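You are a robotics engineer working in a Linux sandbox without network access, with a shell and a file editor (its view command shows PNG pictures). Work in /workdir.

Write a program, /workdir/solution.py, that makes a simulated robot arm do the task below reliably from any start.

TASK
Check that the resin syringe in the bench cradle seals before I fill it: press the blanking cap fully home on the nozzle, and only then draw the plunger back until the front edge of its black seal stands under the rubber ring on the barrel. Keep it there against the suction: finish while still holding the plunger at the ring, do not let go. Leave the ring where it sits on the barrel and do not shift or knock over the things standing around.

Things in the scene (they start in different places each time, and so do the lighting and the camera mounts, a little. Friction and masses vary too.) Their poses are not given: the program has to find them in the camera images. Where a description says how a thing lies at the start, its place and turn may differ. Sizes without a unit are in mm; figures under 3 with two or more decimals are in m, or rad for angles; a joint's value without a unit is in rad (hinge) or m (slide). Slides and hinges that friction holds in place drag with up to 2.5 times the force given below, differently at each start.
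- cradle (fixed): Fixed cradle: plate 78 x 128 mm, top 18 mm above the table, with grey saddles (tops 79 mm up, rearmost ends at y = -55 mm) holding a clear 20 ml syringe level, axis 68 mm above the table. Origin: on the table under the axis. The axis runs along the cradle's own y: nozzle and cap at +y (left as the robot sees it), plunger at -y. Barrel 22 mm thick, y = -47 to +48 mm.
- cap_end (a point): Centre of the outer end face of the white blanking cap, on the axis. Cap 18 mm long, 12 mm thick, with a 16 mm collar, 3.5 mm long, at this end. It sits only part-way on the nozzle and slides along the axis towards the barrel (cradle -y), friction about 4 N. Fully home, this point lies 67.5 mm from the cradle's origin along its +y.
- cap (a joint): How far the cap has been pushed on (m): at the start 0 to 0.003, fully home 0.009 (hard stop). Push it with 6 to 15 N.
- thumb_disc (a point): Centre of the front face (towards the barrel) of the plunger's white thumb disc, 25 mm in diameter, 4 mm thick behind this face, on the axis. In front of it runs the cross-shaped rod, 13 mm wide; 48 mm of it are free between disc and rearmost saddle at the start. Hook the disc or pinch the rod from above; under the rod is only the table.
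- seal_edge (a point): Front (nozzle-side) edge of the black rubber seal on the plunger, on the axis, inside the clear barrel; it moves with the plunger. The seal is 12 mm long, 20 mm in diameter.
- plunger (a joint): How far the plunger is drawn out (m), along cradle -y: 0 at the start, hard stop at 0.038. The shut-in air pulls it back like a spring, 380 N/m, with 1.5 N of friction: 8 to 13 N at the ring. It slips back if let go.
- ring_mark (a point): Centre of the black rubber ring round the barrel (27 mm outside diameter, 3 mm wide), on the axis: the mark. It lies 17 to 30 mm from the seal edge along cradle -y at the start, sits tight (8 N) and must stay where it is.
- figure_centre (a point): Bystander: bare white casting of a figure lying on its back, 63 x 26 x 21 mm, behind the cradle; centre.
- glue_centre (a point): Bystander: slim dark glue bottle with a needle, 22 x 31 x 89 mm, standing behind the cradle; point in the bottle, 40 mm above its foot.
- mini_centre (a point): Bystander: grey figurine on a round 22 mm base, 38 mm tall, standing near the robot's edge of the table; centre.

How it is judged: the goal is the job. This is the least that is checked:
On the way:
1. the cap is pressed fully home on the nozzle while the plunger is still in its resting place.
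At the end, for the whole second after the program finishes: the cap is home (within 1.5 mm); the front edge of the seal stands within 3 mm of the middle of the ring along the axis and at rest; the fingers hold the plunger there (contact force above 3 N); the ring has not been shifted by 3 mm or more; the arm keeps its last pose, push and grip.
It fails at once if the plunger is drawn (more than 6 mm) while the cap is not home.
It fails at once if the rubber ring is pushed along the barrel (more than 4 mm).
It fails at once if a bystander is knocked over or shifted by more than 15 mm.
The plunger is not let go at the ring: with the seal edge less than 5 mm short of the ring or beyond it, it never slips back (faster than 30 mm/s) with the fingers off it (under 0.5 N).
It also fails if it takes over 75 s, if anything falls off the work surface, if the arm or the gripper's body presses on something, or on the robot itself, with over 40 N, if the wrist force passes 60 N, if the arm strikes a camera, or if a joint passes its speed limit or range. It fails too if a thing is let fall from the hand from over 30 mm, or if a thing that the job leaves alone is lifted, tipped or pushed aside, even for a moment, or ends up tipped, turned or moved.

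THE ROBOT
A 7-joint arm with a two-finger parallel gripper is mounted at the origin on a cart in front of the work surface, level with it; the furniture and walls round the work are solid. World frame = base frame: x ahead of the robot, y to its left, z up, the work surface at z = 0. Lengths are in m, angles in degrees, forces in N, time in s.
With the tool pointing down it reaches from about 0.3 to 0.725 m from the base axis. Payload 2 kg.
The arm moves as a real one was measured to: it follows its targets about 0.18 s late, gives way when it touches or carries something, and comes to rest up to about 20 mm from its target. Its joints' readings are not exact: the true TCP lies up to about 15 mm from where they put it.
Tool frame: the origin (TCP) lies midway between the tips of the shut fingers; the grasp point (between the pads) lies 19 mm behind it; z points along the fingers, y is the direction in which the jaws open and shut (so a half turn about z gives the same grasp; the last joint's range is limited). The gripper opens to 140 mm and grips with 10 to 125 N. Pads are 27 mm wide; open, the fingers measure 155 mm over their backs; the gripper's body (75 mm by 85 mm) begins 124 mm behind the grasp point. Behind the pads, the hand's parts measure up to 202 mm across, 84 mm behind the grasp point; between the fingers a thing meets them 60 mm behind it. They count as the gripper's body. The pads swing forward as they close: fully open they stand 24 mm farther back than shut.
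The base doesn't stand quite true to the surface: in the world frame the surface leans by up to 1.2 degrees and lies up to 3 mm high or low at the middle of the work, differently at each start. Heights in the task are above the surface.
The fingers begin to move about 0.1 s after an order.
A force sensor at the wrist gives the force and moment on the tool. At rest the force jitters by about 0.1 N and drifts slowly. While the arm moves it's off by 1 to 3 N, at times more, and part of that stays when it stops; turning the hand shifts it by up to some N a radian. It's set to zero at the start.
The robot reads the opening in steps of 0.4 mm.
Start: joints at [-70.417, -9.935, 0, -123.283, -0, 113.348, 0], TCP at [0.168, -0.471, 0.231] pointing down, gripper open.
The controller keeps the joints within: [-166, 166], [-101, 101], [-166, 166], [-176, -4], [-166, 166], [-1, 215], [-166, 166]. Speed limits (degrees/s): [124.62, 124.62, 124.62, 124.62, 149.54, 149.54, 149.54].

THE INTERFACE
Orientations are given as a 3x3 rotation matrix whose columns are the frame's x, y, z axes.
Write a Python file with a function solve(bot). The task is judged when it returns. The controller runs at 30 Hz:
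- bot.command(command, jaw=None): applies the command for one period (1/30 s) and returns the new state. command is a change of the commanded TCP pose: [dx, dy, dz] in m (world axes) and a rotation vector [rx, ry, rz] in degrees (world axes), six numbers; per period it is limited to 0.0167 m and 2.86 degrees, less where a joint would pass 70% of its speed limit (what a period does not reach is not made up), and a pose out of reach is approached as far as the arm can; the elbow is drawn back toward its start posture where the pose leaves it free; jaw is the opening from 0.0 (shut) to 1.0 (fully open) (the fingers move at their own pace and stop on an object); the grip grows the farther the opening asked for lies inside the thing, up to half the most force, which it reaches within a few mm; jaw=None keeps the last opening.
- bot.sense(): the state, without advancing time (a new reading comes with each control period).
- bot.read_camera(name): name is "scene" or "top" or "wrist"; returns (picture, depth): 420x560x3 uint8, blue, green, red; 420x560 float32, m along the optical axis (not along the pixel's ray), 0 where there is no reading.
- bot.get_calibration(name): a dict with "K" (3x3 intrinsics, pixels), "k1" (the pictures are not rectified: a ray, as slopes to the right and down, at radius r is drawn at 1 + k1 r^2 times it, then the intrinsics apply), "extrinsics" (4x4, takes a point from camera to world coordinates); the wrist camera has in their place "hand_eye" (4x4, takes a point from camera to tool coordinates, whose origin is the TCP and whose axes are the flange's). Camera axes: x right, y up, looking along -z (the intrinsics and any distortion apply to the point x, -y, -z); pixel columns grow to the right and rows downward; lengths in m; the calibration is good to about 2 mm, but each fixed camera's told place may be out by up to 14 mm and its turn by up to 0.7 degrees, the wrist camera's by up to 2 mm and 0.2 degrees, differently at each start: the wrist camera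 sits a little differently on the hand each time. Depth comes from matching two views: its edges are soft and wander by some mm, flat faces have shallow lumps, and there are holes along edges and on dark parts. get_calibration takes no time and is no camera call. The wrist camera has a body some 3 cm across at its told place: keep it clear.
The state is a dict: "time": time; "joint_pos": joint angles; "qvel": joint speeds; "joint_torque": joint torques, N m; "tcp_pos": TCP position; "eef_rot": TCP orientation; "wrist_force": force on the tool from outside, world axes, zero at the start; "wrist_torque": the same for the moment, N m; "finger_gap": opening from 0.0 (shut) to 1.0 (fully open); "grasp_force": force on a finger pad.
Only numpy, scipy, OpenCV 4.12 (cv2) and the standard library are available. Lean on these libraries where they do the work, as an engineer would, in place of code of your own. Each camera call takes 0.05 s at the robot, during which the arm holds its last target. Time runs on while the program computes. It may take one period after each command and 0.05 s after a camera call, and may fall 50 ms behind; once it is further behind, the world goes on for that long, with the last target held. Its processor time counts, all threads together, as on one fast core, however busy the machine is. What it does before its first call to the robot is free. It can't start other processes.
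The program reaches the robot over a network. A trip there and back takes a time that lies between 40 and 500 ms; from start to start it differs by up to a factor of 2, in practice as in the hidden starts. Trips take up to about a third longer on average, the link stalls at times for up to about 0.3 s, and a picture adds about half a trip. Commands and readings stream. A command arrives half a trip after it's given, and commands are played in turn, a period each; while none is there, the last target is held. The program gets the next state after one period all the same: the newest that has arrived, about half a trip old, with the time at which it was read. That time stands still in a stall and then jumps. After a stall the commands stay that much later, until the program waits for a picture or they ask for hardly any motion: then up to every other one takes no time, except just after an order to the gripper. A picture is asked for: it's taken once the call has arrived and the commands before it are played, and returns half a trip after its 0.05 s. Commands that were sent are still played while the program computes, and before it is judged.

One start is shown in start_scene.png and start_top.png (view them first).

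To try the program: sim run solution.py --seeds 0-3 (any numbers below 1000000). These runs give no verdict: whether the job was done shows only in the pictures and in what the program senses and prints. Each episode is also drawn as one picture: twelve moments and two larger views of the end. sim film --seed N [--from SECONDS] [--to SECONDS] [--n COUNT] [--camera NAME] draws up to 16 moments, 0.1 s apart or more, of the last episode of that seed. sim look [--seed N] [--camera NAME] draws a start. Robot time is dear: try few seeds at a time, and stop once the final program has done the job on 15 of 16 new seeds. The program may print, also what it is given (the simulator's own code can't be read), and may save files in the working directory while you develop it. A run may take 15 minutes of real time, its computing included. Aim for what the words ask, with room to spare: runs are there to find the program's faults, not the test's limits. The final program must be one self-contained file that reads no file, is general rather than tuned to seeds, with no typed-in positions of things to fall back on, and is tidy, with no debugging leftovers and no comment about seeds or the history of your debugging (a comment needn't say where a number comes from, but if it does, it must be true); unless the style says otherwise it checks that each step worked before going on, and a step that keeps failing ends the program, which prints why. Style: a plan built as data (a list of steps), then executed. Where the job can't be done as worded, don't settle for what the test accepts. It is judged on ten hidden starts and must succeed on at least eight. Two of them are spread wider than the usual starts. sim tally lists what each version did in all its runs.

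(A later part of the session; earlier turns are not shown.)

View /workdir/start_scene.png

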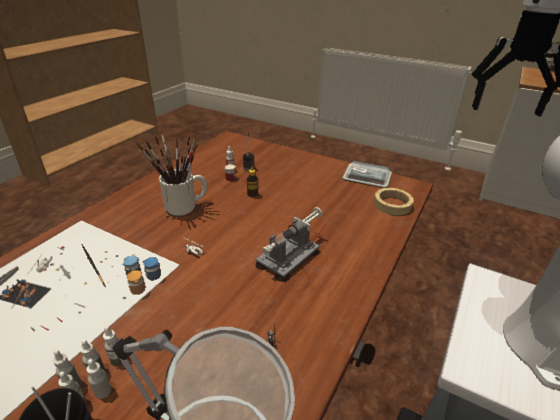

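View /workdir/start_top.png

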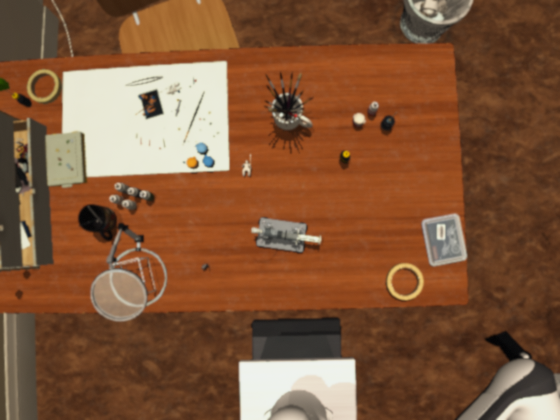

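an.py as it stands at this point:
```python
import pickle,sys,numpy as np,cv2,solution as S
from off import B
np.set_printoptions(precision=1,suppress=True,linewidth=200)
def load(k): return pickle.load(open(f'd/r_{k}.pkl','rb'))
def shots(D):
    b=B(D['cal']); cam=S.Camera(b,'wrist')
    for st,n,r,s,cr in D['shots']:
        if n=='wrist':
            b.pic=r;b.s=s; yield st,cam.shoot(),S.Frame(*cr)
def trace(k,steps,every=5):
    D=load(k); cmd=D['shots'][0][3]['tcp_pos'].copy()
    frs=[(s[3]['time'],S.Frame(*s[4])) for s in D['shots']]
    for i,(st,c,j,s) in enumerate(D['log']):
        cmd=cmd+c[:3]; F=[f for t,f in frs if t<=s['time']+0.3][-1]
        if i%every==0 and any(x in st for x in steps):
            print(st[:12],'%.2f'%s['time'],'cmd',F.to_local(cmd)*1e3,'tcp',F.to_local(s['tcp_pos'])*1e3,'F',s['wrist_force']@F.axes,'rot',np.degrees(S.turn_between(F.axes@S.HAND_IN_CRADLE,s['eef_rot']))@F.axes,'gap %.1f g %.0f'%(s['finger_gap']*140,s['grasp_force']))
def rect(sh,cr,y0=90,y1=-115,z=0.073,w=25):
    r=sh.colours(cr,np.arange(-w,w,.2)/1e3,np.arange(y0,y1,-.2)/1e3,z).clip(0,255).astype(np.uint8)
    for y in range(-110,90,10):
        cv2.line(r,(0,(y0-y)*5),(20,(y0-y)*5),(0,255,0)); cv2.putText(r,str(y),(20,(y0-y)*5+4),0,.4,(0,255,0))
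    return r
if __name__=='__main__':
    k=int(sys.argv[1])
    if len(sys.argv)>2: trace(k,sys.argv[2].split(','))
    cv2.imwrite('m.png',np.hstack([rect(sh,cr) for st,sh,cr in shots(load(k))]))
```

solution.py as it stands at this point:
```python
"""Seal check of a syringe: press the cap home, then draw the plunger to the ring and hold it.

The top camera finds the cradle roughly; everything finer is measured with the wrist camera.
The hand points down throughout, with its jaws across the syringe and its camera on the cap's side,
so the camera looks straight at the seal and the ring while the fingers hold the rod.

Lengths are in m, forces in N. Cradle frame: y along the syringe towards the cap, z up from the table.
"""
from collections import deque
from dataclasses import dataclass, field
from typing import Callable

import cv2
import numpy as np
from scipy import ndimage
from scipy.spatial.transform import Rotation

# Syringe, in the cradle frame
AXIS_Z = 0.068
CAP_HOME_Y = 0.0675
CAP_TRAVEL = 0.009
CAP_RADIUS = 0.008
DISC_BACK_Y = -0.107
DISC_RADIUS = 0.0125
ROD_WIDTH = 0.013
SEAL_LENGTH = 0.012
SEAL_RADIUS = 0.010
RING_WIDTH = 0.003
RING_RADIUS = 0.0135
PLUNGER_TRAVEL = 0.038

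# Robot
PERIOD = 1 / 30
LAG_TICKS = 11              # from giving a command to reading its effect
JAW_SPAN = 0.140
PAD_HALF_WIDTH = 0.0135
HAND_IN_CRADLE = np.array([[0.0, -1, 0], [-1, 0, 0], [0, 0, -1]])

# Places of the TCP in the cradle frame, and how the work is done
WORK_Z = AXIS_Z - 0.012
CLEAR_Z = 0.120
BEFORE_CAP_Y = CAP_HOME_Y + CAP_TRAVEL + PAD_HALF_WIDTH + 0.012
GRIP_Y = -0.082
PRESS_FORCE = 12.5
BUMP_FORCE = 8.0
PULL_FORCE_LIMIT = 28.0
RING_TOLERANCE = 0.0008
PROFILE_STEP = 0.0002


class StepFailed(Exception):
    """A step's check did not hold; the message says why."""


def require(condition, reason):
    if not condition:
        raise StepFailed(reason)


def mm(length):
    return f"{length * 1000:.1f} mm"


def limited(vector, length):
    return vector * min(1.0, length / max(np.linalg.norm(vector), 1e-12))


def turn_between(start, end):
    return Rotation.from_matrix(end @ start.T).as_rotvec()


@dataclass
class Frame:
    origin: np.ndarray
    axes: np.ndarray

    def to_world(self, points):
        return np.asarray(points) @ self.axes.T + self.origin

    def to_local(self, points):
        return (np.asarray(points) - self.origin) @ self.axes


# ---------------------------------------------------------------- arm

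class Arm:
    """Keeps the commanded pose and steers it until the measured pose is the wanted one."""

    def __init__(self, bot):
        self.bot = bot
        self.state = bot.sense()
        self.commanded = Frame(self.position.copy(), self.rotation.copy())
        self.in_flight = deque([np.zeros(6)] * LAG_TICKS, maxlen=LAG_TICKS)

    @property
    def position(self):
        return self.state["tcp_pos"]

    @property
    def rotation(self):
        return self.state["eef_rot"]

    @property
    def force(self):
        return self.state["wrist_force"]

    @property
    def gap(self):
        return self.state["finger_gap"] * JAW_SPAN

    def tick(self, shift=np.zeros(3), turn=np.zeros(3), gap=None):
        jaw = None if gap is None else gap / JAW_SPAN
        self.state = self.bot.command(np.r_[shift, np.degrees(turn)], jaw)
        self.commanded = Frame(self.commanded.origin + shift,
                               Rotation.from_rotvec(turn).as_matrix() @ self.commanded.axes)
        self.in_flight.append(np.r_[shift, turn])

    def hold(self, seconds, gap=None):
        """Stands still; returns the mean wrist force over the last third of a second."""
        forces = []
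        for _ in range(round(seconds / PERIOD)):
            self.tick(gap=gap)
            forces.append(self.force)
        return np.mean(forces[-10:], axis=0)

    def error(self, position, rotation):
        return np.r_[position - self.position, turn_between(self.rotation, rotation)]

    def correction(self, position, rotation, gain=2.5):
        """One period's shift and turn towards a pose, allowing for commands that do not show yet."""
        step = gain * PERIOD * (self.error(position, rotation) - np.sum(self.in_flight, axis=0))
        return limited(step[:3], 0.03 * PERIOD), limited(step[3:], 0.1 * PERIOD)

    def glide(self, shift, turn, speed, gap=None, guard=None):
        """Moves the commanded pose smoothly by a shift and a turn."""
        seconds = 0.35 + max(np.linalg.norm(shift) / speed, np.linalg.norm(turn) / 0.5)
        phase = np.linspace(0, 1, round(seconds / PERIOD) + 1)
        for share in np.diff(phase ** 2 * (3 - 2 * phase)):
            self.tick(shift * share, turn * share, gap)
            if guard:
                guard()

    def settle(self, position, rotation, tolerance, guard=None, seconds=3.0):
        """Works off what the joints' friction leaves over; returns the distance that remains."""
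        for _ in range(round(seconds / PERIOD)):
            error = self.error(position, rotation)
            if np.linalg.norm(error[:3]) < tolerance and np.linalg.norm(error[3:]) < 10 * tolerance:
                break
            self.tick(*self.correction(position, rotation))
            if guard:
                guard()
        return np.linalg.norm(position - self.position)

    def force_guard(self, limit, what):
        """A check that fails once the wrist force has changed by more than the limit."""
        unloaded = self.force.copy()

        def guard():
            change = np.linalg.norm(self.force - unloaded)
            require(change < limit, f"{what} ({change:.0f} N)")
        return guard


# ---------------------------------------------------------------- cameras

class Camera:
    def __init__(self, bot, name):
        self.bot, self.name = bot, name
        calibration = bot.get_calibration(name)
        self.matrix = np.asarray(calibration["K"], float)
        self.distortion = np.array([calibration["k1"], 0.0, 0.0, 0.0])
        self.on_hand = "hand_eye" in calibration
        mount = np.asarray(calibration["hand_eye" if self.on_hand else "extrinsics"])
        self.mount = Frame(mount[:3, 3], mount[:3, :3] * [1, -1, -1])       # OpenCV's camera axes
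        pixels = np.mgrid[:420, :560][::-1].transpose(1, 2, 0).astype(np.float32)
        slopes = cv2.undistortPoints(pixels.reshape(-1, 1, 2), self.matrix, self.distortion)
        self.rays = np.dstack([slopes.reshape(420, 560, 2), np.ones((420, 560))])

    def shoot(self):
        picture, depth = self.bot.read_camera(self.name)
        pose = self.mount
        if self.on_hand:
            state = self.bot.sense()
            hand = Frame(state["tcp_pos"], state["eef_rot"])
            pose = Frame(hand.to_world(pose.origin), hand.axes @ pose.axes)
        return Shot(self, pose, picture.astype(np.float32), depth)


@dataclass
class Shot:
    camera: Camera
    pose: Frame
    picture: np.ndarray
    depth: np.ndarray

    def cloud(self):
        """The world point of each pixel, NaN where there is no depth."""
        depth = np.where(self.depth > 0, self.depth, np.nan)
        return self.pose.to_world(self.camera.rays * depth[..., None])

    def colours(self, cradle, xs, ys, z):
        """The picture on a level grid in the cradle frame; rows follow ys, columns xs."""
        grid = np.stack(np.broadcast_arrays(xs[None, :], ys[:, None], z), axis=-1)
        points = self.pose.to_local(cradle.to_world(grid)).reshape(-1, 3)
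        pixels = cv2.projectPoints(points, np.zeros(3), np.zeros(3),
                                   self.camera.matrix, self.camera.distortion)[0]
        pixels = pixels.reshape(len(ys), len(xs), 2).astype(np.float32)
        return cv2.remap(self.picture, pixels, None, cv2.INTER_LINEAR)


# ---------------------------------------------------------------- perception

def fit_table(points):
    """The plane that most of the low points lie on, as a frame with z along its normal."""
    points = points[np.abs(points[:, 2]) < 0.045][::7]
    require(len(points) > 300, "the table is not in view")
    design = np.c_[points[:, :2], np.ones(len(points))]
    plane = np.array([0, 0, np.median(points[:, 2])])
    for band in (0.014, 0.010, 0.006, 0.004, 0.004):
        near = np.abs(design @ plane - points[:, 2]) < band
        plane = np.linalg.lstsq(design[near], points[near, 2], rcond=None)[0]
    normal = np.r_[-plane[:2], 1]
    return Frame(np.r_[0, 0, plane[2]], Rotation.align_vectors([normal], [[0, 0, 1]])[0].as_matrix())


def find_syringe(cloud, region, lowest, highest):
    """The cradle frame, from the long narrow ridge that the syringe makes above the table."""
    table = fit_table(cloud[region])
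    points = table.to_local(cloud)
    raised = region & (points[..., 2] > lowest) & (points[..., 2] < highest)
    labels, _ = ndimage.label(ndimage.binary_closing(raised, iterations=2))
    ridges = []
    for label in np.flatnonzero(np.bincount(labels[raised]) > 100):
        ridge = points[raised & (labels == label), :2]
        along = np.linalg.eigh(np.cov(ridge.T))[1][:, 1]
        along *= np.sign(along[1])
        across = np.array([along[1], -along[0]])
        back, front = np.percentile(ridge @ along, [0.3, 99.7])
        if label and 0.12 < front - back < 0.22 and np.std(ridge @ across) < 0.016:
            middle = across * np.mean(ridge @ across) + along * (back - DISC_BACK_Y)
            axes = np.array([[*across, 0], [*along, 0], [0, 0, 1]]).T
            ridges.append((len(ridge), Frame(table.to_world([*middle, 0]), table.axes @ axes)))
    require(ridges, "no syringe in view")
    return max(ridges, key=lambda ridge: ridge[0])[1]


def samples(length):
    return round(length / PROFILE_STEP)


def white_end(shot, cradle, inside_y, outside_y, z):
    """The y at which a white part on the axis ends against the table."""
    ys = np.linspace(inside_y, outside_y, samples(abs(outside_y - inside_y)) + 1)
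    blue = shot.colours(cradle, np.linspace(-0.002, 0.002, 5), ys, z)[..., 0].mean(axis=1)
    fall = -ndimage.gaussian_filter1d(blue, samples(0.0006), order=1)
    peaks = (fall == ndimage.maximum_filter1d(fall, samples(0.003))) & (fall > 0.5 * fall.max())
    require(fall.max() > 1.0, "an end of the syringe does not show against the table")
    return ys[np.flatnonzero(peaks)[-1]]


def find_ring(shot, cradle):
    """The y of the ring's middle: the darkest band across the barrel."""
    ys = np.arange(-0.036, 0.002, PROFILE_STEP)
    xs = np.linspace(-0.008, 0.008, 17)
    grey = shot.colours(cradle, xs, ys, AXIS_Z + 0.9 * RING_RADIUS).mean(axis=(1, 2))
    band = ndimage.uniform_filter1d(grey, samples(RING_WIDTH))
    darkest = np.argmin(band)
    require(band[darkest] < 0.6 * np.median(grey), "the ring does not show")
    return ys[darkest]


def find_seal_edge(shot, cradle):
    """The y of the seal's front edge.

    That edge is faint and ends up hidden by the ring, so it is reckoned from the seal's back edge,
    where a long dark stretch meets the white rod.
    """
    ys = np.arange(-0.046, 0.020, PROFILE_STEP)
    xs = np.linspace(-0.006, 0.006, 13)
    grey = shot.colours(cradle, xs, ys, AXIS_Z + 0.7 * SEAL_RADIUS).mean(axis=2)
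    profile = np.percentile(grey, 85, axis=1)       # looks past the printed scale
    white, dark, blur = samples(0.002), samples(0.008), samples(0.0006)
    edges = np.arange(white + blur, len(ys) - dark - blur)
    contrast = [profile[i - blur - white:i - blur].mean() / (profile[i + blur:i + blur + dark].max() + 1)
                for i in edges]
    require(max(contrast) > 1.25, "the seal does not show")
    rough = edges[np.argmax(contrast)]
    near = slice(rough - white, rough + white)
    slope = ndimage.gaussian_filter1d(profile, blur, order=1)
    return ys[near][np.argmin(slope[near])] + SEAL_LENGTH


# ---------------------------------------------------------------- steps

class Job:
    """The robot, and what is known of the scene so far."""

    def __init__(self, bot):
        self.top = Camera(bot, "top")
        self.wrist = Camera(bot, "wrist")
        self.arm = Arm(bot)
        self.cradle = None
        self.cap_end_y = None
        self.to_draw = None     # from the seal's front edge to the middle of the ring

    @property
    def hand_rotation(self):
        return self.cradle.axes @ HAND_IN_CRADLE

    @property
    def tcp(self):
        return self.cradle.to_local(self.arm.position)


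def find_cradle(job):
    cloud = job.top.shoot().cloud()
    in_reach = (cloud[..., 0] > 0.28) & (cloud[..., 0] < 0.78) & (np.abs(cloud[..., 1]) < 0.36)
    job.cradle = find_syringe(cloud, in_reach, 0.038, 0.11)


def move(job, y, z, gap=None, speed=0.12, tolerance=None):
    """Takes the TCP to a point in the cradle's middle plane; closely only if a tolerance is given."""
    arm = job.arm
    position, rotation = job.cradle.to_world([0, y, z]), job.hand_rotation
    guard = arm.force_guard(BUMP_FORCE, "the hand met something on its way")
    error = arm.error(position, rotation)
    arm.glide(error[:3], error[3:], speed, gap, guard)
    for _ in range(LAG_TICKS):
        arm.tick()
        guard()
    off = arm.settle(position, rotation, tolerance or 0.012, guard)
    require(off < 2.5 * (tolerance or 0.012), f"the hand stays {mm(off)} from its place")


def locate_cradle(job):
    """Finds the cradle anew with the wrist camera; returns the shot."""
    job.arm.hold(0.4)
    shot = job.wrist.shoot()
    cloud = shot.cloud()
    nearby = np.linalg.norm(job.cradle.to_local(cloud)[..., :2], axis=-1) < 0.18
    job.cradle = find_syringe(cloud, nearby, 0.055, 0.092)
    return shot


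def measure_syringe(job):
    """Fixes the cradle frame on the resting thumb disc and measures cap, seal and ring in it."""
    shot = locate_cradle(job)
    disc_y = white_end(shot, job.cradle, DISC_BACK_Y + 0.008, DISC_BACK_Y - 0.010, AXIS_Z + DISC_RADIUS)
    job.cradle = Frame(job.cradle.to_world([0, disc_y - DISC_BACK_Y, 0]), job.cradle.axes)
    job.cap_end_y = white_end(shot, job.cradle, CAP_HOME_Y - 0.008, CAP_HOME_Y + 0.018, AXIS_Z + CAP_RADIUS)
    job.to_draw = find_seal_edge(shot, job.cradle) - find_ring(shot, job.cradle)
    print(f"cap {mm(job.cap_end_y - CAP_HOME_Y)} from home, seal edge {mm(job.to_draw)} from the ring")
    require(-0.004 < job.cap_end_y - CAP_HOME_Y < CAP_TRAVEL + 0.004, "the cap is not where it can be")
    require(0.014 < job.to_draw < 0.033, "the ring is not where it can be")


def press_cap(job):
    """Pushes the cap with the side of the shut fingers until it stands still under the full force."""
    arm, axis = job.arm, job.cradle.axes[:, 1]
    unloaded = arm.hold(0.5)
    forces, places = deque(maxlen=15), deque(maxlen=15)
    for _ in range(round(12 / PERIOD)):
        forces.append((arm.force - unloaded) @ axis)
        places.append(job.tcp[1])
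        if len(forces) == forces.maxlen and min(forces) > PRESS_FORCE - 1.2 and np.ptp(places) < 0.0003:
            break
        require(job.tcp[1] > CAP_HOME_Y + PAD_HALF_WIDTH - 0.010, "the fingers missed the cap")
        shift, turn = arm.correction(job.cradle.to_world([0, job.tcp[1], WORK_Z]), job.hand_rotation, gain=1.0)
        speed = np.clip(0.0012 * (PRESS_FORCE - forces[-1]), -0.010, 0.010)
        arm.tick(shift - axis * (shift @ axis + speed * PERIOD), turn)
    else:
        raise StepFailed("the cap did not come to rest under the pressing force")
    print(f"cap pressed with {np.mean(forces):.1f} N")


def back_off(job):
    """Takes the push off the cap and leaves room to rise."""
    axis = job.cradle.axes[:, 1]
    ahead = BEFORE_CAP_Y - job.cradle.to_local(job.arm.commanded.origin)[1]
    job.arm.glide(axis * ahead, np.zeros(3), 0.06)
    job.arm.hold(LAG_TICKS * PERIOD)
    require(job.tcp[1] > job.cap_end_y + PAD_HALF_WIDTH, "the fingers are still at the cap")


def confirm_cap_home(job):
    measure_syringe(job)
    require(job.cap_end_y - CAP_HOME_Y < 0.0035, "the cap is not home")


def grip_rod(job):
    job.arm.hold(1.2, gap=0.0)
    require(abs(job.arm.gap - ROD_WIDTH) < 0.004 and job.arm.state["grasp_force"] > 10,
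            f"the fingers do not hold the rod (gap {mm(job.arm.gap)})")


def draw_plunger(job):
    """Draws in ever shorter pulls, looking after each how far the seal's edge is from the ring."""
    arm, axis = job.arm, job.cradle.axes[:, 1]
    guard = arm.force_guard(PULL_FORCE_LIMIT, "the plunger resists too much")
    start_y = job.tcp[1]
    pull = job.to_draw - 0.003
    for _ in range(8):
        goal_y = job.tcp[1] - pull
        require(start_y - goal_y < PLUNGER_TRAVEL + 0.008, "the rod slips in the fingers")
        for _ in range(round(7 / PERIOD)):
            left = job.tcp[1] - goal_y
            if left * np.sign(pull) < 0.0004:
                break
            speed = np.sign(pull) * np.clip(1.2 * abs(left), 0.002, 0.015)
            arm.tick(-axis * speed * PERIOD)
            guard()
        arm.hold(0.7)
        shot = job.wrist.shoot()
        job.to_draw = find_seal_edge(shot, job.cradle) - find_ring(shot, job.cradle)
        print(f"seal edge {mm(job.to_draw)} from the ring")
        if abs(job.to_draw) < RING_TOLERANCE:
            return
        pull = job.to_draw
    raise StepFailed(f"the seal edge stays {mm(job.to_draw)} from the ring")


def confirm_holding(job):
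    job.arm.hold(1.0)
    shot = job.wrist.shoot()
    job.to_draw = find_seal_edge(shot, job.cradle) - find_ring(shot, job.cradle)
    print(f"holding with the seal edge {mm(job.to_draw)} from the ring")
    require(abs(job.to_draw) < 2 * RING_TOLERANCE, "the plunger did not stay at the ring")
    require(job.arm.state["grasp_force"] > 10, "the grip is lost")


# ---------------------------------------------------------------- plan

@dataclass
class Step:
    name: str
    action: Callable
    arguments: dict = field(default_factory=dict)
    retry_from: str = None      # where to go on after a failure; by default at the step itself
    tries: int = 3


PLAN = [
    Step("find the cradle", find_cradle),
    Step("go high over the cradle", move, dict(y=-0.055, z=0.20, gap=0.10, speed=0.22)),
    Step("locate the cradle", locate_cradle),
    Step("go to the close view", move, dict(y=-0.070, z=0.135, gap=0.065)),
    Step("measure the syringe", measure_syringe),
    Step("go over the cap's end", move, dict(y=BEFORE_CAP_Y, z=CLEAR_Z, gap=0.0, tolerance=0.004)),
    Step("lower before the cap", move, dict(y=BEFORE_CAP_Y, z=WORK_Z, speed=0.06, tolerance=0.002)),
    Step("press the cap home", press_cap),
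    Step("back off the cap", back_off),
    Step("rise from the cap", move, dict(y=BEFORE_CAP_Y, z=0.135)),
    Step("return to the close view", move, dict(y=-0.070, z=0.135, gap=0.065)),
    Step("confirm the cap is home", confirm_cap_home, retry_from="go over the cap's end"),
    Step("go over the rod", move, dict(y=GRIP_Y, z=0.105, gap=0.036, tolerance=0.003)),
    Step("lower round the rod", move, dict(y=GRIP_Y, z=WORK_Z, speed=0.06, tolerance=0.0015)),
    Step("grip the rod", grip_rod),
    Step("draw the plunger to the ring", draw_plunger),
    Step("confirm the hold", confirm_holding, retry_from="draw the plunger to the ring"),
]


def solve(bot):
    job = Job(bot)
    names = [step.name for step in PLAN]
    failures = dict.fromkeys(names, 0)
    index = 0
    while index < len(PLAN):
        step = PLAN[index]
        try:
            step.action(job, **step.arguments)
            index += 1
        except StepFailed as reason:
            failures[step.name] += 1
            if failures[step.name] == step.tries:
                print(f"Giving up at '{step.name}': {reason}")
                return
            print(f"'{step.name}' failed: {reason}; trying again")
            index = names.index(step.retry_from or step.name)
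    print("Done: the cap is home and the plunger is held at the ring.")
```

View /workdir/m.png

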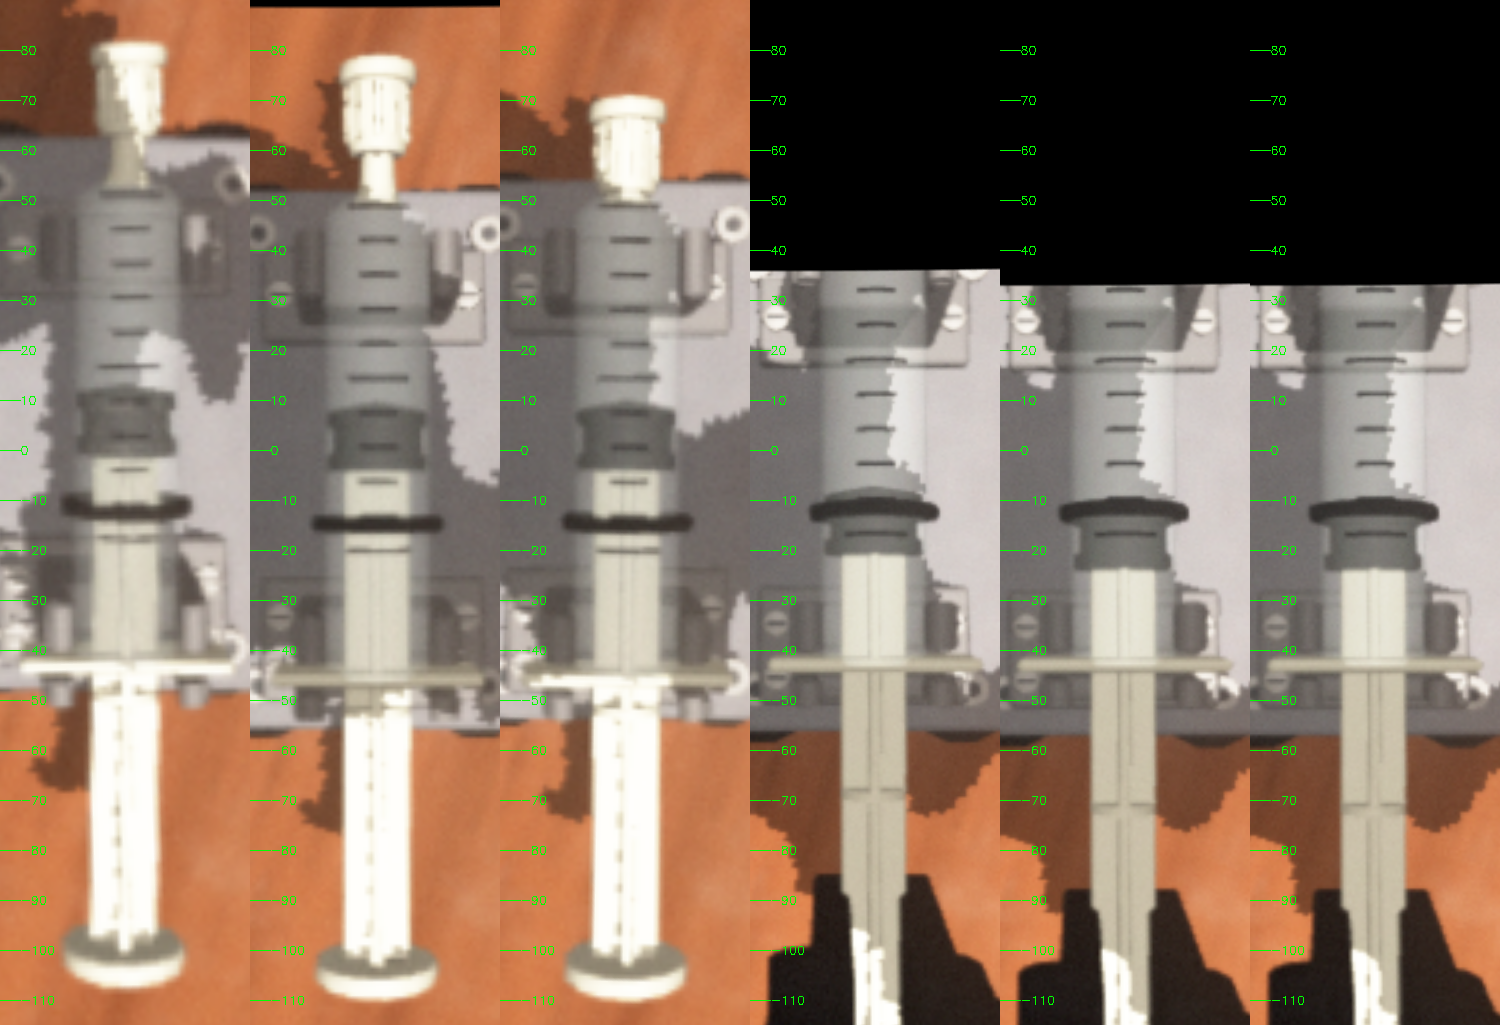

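```bash
cd /workdir; python3 - <<'E'
s=open('solution.py').read()
def rep(a,b):
    global s
    assert s.count(a)==1,a
    s=s.replace(a,b)
rep("DISC_BACK_Y = -0.107\n","DISC_BACK_Y = -0.1095        # the resting thumb disc's outline, as measured in wrist pictures\n")
rep('''WORK_Z = AXIS_Z - 0.012
CLEAR_Z = 0.120
BEFORE_CAP_Y = CAP_HOME_Y + CAP_TRAVEL + PAD_HALF_WIDTH + 0.012
GRIP_Y = -0.082
PRESS_FORCE = 12.5
''','''CLEAR_Z = 0.130
VIEW_Y = -0.055
BEFORE_CAP_Y = CAP_HOME_Y + CAP_TRAVEL + PAD_HALF_WIDTH + 0.020
PRESS_Z = AXIS_Z - 0.009
GRIP_Y = -0.081
GRIP_Z = AXIS_Z - 0.012
ROD_GAP = 0.036
PRESS_FORCE = 13.0
''')
rep("RING_TOLERANCE = 0.0008","CAP_TOLERANCE = 0.0015\nRING_TOLERANCE = 0.001")
rep("0.12 < front - back","0.10 < front - back")
rep("PRESS_FORCE - 1.2 and","PRESS_FORCE - 1.0 and")
rep("[0, job.tcp[1], WORK_Z]","[0, job.tcp[1], PRESS_Z]")
rep("np.clip(0.0012 * (PRESS_FORCE - forces[-1]), -0.010, 0.010)","np.clip(0.0026 * (PRESS_FORCE - forces[-1]), -0.018, 0.018)")
rep("PAD_HALF_WIDTH - 0.010,","PAD_HALF_WIDTH - 0.014,")
rep('''    job.arm.glide(axis * ahead, np.zeros(3), 0.06)
    job.arm.hold(LAG_TICKS * PERIOD)
    require(job.tcp[1] > job.cap_end_y + PAD_HALF_WIDTH, "the fingers are still at the cap")
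''','''    pressed_y = job.tcp[1]
    job.arm.glide(axis * ahead, np.zeros(3), 0.08)
    job.arm.hold(LAG_TICKS * PERIOD)
    require(job.tcp[1] > min(pressed_y + 0.004, BEFORE_CAP_Y - 0.010), "the fingers are still at the cap")


def rise(job):
    """Lifts the hand straight up, clear of the syringe."""
    climb = CLEAR_Z - job.cradle.to_local(job.arm.commanded.origin)[2]
    job.arm.glide(job.cradle.axes[:, 2] * climb, np.zeros(3), 0.12)
    job.arm.hold(LAG_TICKS * PERIOD)
    require(job.tcp[2] > CLEAR_Z - 0.025, "the hand did not rise")
''')
rep("CAP_HOME_Y < 0.0035,","CAP_HOME_Y < CAP_TOLERANCE,")
rep('''    job.arm.hold(1.2, gap=0.0)
    require(abs(job.arm.gap - ROD_WIDTH) < 0.004 and job.arm.state["grasp_force"] > 10,
            f"the fingers do not hold the rod (gap {mm(job.arm.gap)})")
''','''    job.arm.hold(1.0, gap=0.0)
    require(holds_rod(job), f"the fingers do not hold the rod (gap {mm(job.arm.gap)})")


def open_fingers(job):
    job.arm.hold(1.0, gap=ROD_GAP)
    require(job.arm.gap > ROD_GAP - 0.005, "the fingers did not open")
''')
rep('''def grip_rod(job):''','''def holds_rod(job):
    return 0.5 * ROD_WIDTH < job.arm.gap < 1.3 * ROD_WIDTH and job.arm.state["grasp_force"] > 10


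def grip_rod(job):''')
a=s.index("def draw_plunger"); b=s.index("# ---------------------------------------------------------------- plan")
s=s[:a]+'''def pull(job, distance):
    """Moves the gripped rod back by a distance (forward if negative), slowing towards the end."""
    arm, direction = job.arm, np.sign(distance)
    guard = arm.force_guard(PULL_FORCE_LIMIT, "the plunger resists too much")
    goal_y = job.tcp[1] - distance
    require(goal_y > GRIP_Y - PLUNGER_TRAVEL - 0.012, "the rod slips in the fingers")
    for _ in range(round(7 / PERIOD)):
        left = direction * (job.tcp[1] - goal_y)
        if left < 0.0005:
            break
        speed = direction * np.clip(1.6 * left, 0.003, 0.018)
        arm.tick(-job.cradle.axes[:, 1] * speed * PERIOD)
        guard()
    arm.hold(0.7)


def look_at_seal(job):
    shot = job.wrist.shoot()
    job.to_draw = find_seal_edge(shot, job.cradle) - find_ring(shot, job.cradle)
    print(f"seal edge {mm(job.to_draw)} from the ring")


def draw_plunger(job):
    """One long pull that stops short, then short ones, each measured out from a new picture."""
    for _ in range(5):
        pull(job, job.to_draw - (0.003 if job.to_draw > 0.008 else 0.0))
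        look_at_seal(job)
        if abs(job.to_draw) < RING_TOLERANCE:
            return
    raise StepFailed(f"the seal edge stays {mm(job.to_draw)} from the ring")


def confirm_holding(job):
    job.arm.hold(1.0)
    look_at_seal(job)
    require(abs(job.to_draw) < 1.5 * RING_TOLERANCE, "the plunger did not stay at the ring")
    require(holds_rod(job), "the grip is lost")


'''+s[b:]
a=s.index("@dataclass\nclass Step:")
s=s[:a]+'''@dataclass
class Step:
    name: str
    action: Callable
    arguments: dict = field(default_factory=dict)
    undo: tuple = ()            # actions that make it safe to go on after a failure
    retry_from: str = None      # where to go on after a failure; by default at the step itself


TRIES = 3
CLOSE_VIEW = dict(y=VIEW_Y, z=CLEAR_Z, gap=0.065)

PLAN = [
    Step("find the cradle", find_cradle),
    Step("go high over the cradle", move, dict(y=VIEW_Y, z=0.20, gap=0.10, speed=0.22)),
    Step("locate the cradle", locate_cradle),
    Step("go to the close view", move, CLOSE_VIEW),
    Step("measure the syringe", measure_syringe, retry_from="go to the close view"),
    Step("go past the cap", move, dict(y=BEFORE_CAP_Y, z=CLEAR_Z - 0.010, gap=0.0, tolerance=0.006)),
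    Step("lower before the cap", move, dict(y=BEFORE_CAP_Y, z=PRESS_Z, speed=0.06, tolerance=0.003),
         undo=(rise,), retry_from="go to the close view"),
    Step("press the cap home", press_cap, undo=(back_off, rise), retry_from="go to the close view"),
    Step("back off the cap", back_off),
    Step("rise from the cap", rise),
    Step("return to the close view", move, CLOSE_VIEW),
    Step("confirm the cap is home", confirm_cap_home, retry_from="go past the cap"),
    Step("go over the rod", move, dict(y=GRIP_Y, z=0.105, gap=ROD_GAP, tolerance=0.003)),
    Step("lower round the rod", move, dict(y=GRIP_Y, z=GRIP_Z, speed=0.06, tolerance=0.0025),
         undo=(rise,), retry_from="return to the close view"),
    Step("grip the rod", grip_rod, undo=(open_fingers, rise), retry_from="return to the close view"),
    Step("draw the plunger to the ring", draw_plunger, undo=(look_at_seal,)),
    Step("confirm the hold", confirm_holding, retry_from="draw the plunger to the ring"),
]


def execute(plan, job):
    """Runs the steps in turn; raises StepFailed if one keeps failing or cannot be undone."""
    names = [step.name for step in plan]
    failures = dict.fromkeys(names, 0)
    index = 0
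    while index < len(plan):
        step = plan[index]
        try:
            step.action(job, **step.arguments)
            index += 1
        except StepFailed as reason:
            print(f"'{step.name}' failed: {reason}")
            failures[step.name] += 1
            require(failures[step.name] < TRIES, f"'{step.name}' failed {TRIES} times: {reason}")
            for action in step.undo:
                action(job)
            index = names.index(step.retry_from or step.name)


def solve(bot):
    try:
        execute(PLAN, Job(bot))
        print("Done: the cap is home and the plunger is held at the ring.")
    except StepFailed as reason:
        print(f"Giving up: {reason}")
'''
open('solution.py','w').write(s)
E
cat solution.py wrap.py > dev.py; sim run dev.py --seeds 2-5
cat > summ.py <<'E'
from an import *
for k in map(int,sys.argv[1:]):
    D=load(k); sh=[x for x in shots(D)]
    F=sh[1][2]; L=[(F.to_local(s['tcp_pos'])*1e3,s['wrist_force']@F.axes) for st,c,j,s in D['log'] if st.startswith('press')]
    P=np.array([l[0] for l in L]);f=np.array([l[1] for l in L]); f-=f[5:15].mean(0)
    i=np.argmax(f[:,1]>2.5); mid=np.argmax(P[:,1]<P[-1,1]+3)
    G=[x[2] for x in sh if x[0].startswith('confirm the cap')][-1]
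    r0=S.find_ring([x[1] for x in sh if x[0].startswith('confirm the cap')][-1],G); r1=S.find_ring(sh[-1][1],G)
    g=[s for st,c,j,s in D['log'] if st.startswith('grip')][-1]; e=D['log'][-1][3]
    print(k,'o',F.origin*1e3,'yaw %.0f'%np.degrees(np.arctan2(-F.axes[0,1],F.axes[1,1])),'start',P[0],'contact %.1f end'%P[i,1],P[-1],'fric %.1f peak %.1f'%(f[mid,1],f[:,1].max()),'Fend',f[-1],'| ringshift %.1f'%((r1-r0)*1e3),'grip',G.to_local(g['tcp_pos'])*1e3,g['wrist_force']@G.axes,'gap %.1f'%(g['finger_gap']*140),'Fend',e['wrist_force']@G.axes)
    globals().setdefault('o',[]).extend([rect(x[1],x[2],w=20) for x in (sh[1],[x for x in sh if x[0].startswith('confirm the cap')][-1],sh[-1])])
o=[cv2.resize(x,None,fx=.75,fy=.75,interpolation=cv2.INTER_AREA) for x in o]
while len(o)%12 and len(o)>12: o.append(o[0]*0)
cv2.imwrite('m.png',np.vstack([np.hstack(o[i:i+12]) for i in range(0,len(o),12)]))
E
python3 summ.py 1 2 3 4
```

View /workdir/m.png

```text
seed 2: ran (43.05 s, 0.42 s of it while the program computed)
  peaks (forces smoothed over 0.04 s; joint_speed as a share of its limit): {'wrist_N': 12.43, 'joint_speed': 0.34}
  printed:
    cap 5.0 mm from home, seal edge 26.2 mm from the ring
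    cap pressed with 12.2 N
    cap -2.0 mm from home, seal edge 26.2 mm from the ring
    seal edge 3.2 mm from the ring
    seal edge 0.0 mm from the ring
    seal edge 0.0 mm from the ring
    Done: the cap is home and the plunger is held at the ring.
    log 4 [0.0, 0.4, 3.8, 4.7, 6.0, 6.8, 9.0, 13.4, 19.2, 20.7, 22.0, 24.1, 25.0, 27.9, 31.6, 32.6, 40.2]
seed 3: ran (43.83 s, 0.14 s of it while the program computed)
  peaks (forces smoothed over 0.04 s; joint_speed as a share of its limit): {'wrist_N': 13.36, 'joint_speed': 0.29}
  printed:
    cap 7.2 mm from home, seal edge 22.4 mm from the ring
    cap pressed with 12.2 N
    cap -1.6 mm from home, seal edge 22.4 mm from the ring
    seal edge 3.6 mm from the ring
    seal edge 0.2 mm from the ring
    seal edge 0.2 mm from the ring
    Done: the cap is home and the plunger is held at the ring.
    log 3 [0.0, 0.3, 3.7, 4.6, 6.0, 6.8, 9.0, 12.3, 19.9, 21.5, 22.8, 24.9, 25.7, 27.5, 32.1, 33.1, 41.0]
seed 4: ran (41.83 s, 0.35 s of it while the program computed)
  peaks (forces smoothed over 0.04 s; joint_speed as a share of its limit): {'wrist_N': 13.79, 'joint_speed': 0.35}
  printed:
    cap 5.2 mm from home, seal edge 21.8 mm from the ring
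    cap pressed with 12.3 N
    cap -2.0 mm from home, seal edge 21.8 mm from the ring
    seal edge 3.6 mm from the ring
    seal edge 0.0 mm from the ring
    seal edge 0.0 mm from the ring
    Done: the cap is home and the plunger is held at the ring.
    log 1 [0.0, 0.3, 3.7, 4.7, 5.9, 6.6, 8.8, 12.4, 20.4, 21.9, 23.2, 25.3, 26.0, 26.9, 30.0, 31.0, 39.0]
seed 5: ran (42.36 s, 0.47 s of it while the program computed)
  peaks (forces smoothed over 0.04 s; joint_speed as a share of its limit): {'wrist_N': 15.75, 'joint_speed': 0.32}
  printed:
    cap 6.8 mm from home, seal edge 21.8 mm from the ring
    cap pressed with 12.3 N
    cap -2.2 mm from home, seal edge 21.8 mm from the ring
    seal edge 3.2 mm from the ring
    seal edge 0.0 mm from the ring
    seal edge 0.0 mm from the ring
    Done: the cap is home and the plunger is held at the ring.
    log 2 [0.0, 0.5, 4.2, 5.1, 6.3, 7.1, 9.2, 12.4, 19.5, 21.1, 22.3, 24.4, 25.5, 27.8, 31.3, 32.3, 39.5]
seed 2 drawn, picture: /workdir/pics/film_8_2.png
seed 3 drawn, picture: /workdir/pics/film_8_3.png
seed 4 drawn, picture: /workdir/pics/film_8_4.png
seed 5 drawn, picture: /workdir/pics/film_8_5.png
4 run
1 o [595.3   4.5   3.7] yaw -17 start [  1.7 110.7  57. ] contact 91.3 end [-0.3 83.4 58.9] fric 5.7 peak 12.8 Fend [-0.7 12.8 -2.1] | ringshift 0.8 grip [ -1.2 -79.7  56. ] [-3.8 -0.4  3.4] gap 10.0 Fend [-6.6 10.   4.5]
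2 o [528.2 140.    4. ] yaw -8 start [  2.6 110.4  58.1] contact 91.5 end [ 1.1 82.2 56.8] fric 9.7 peak 12.5 Fend [ 2.2 12.5 -7.2] | ringshift 1.2 grip [ -2.5 -80.7  56.1] [ 0.5 -0.3 -0.3] gap 9.6 Fend [-0.6  9.9 -0.7]
3 o [613.  -80.    0.4] yaw 3 start [ -1.3 107.6  58.2] contact 94.2 end [ 1.7 84.8 58.3] fric 6.9 peak 12.3 Fend [ 1.1 12.3 -1.1] | ringshift 1.0 grip [ -0.2 -80.4  56.1] [ 2.9 -1.2 -3. ] gap 9.6 Fend [ 3.  10.  -2.9]
4 o [524.2  72.9   3. ] yaw -16 start [  1.3 111.2  56.7] contact 92.8 end [-0.6 85.1 59. ] fric 7.5 peak 12.3 Fend [-1.  12.  -2.5] | ringshift 1.0 grip [ -2.7 -81.   57. ] [-0.5 -0.3 -0.1] gap 9.6 Fend [-0.7 11.3 -1.5]
```

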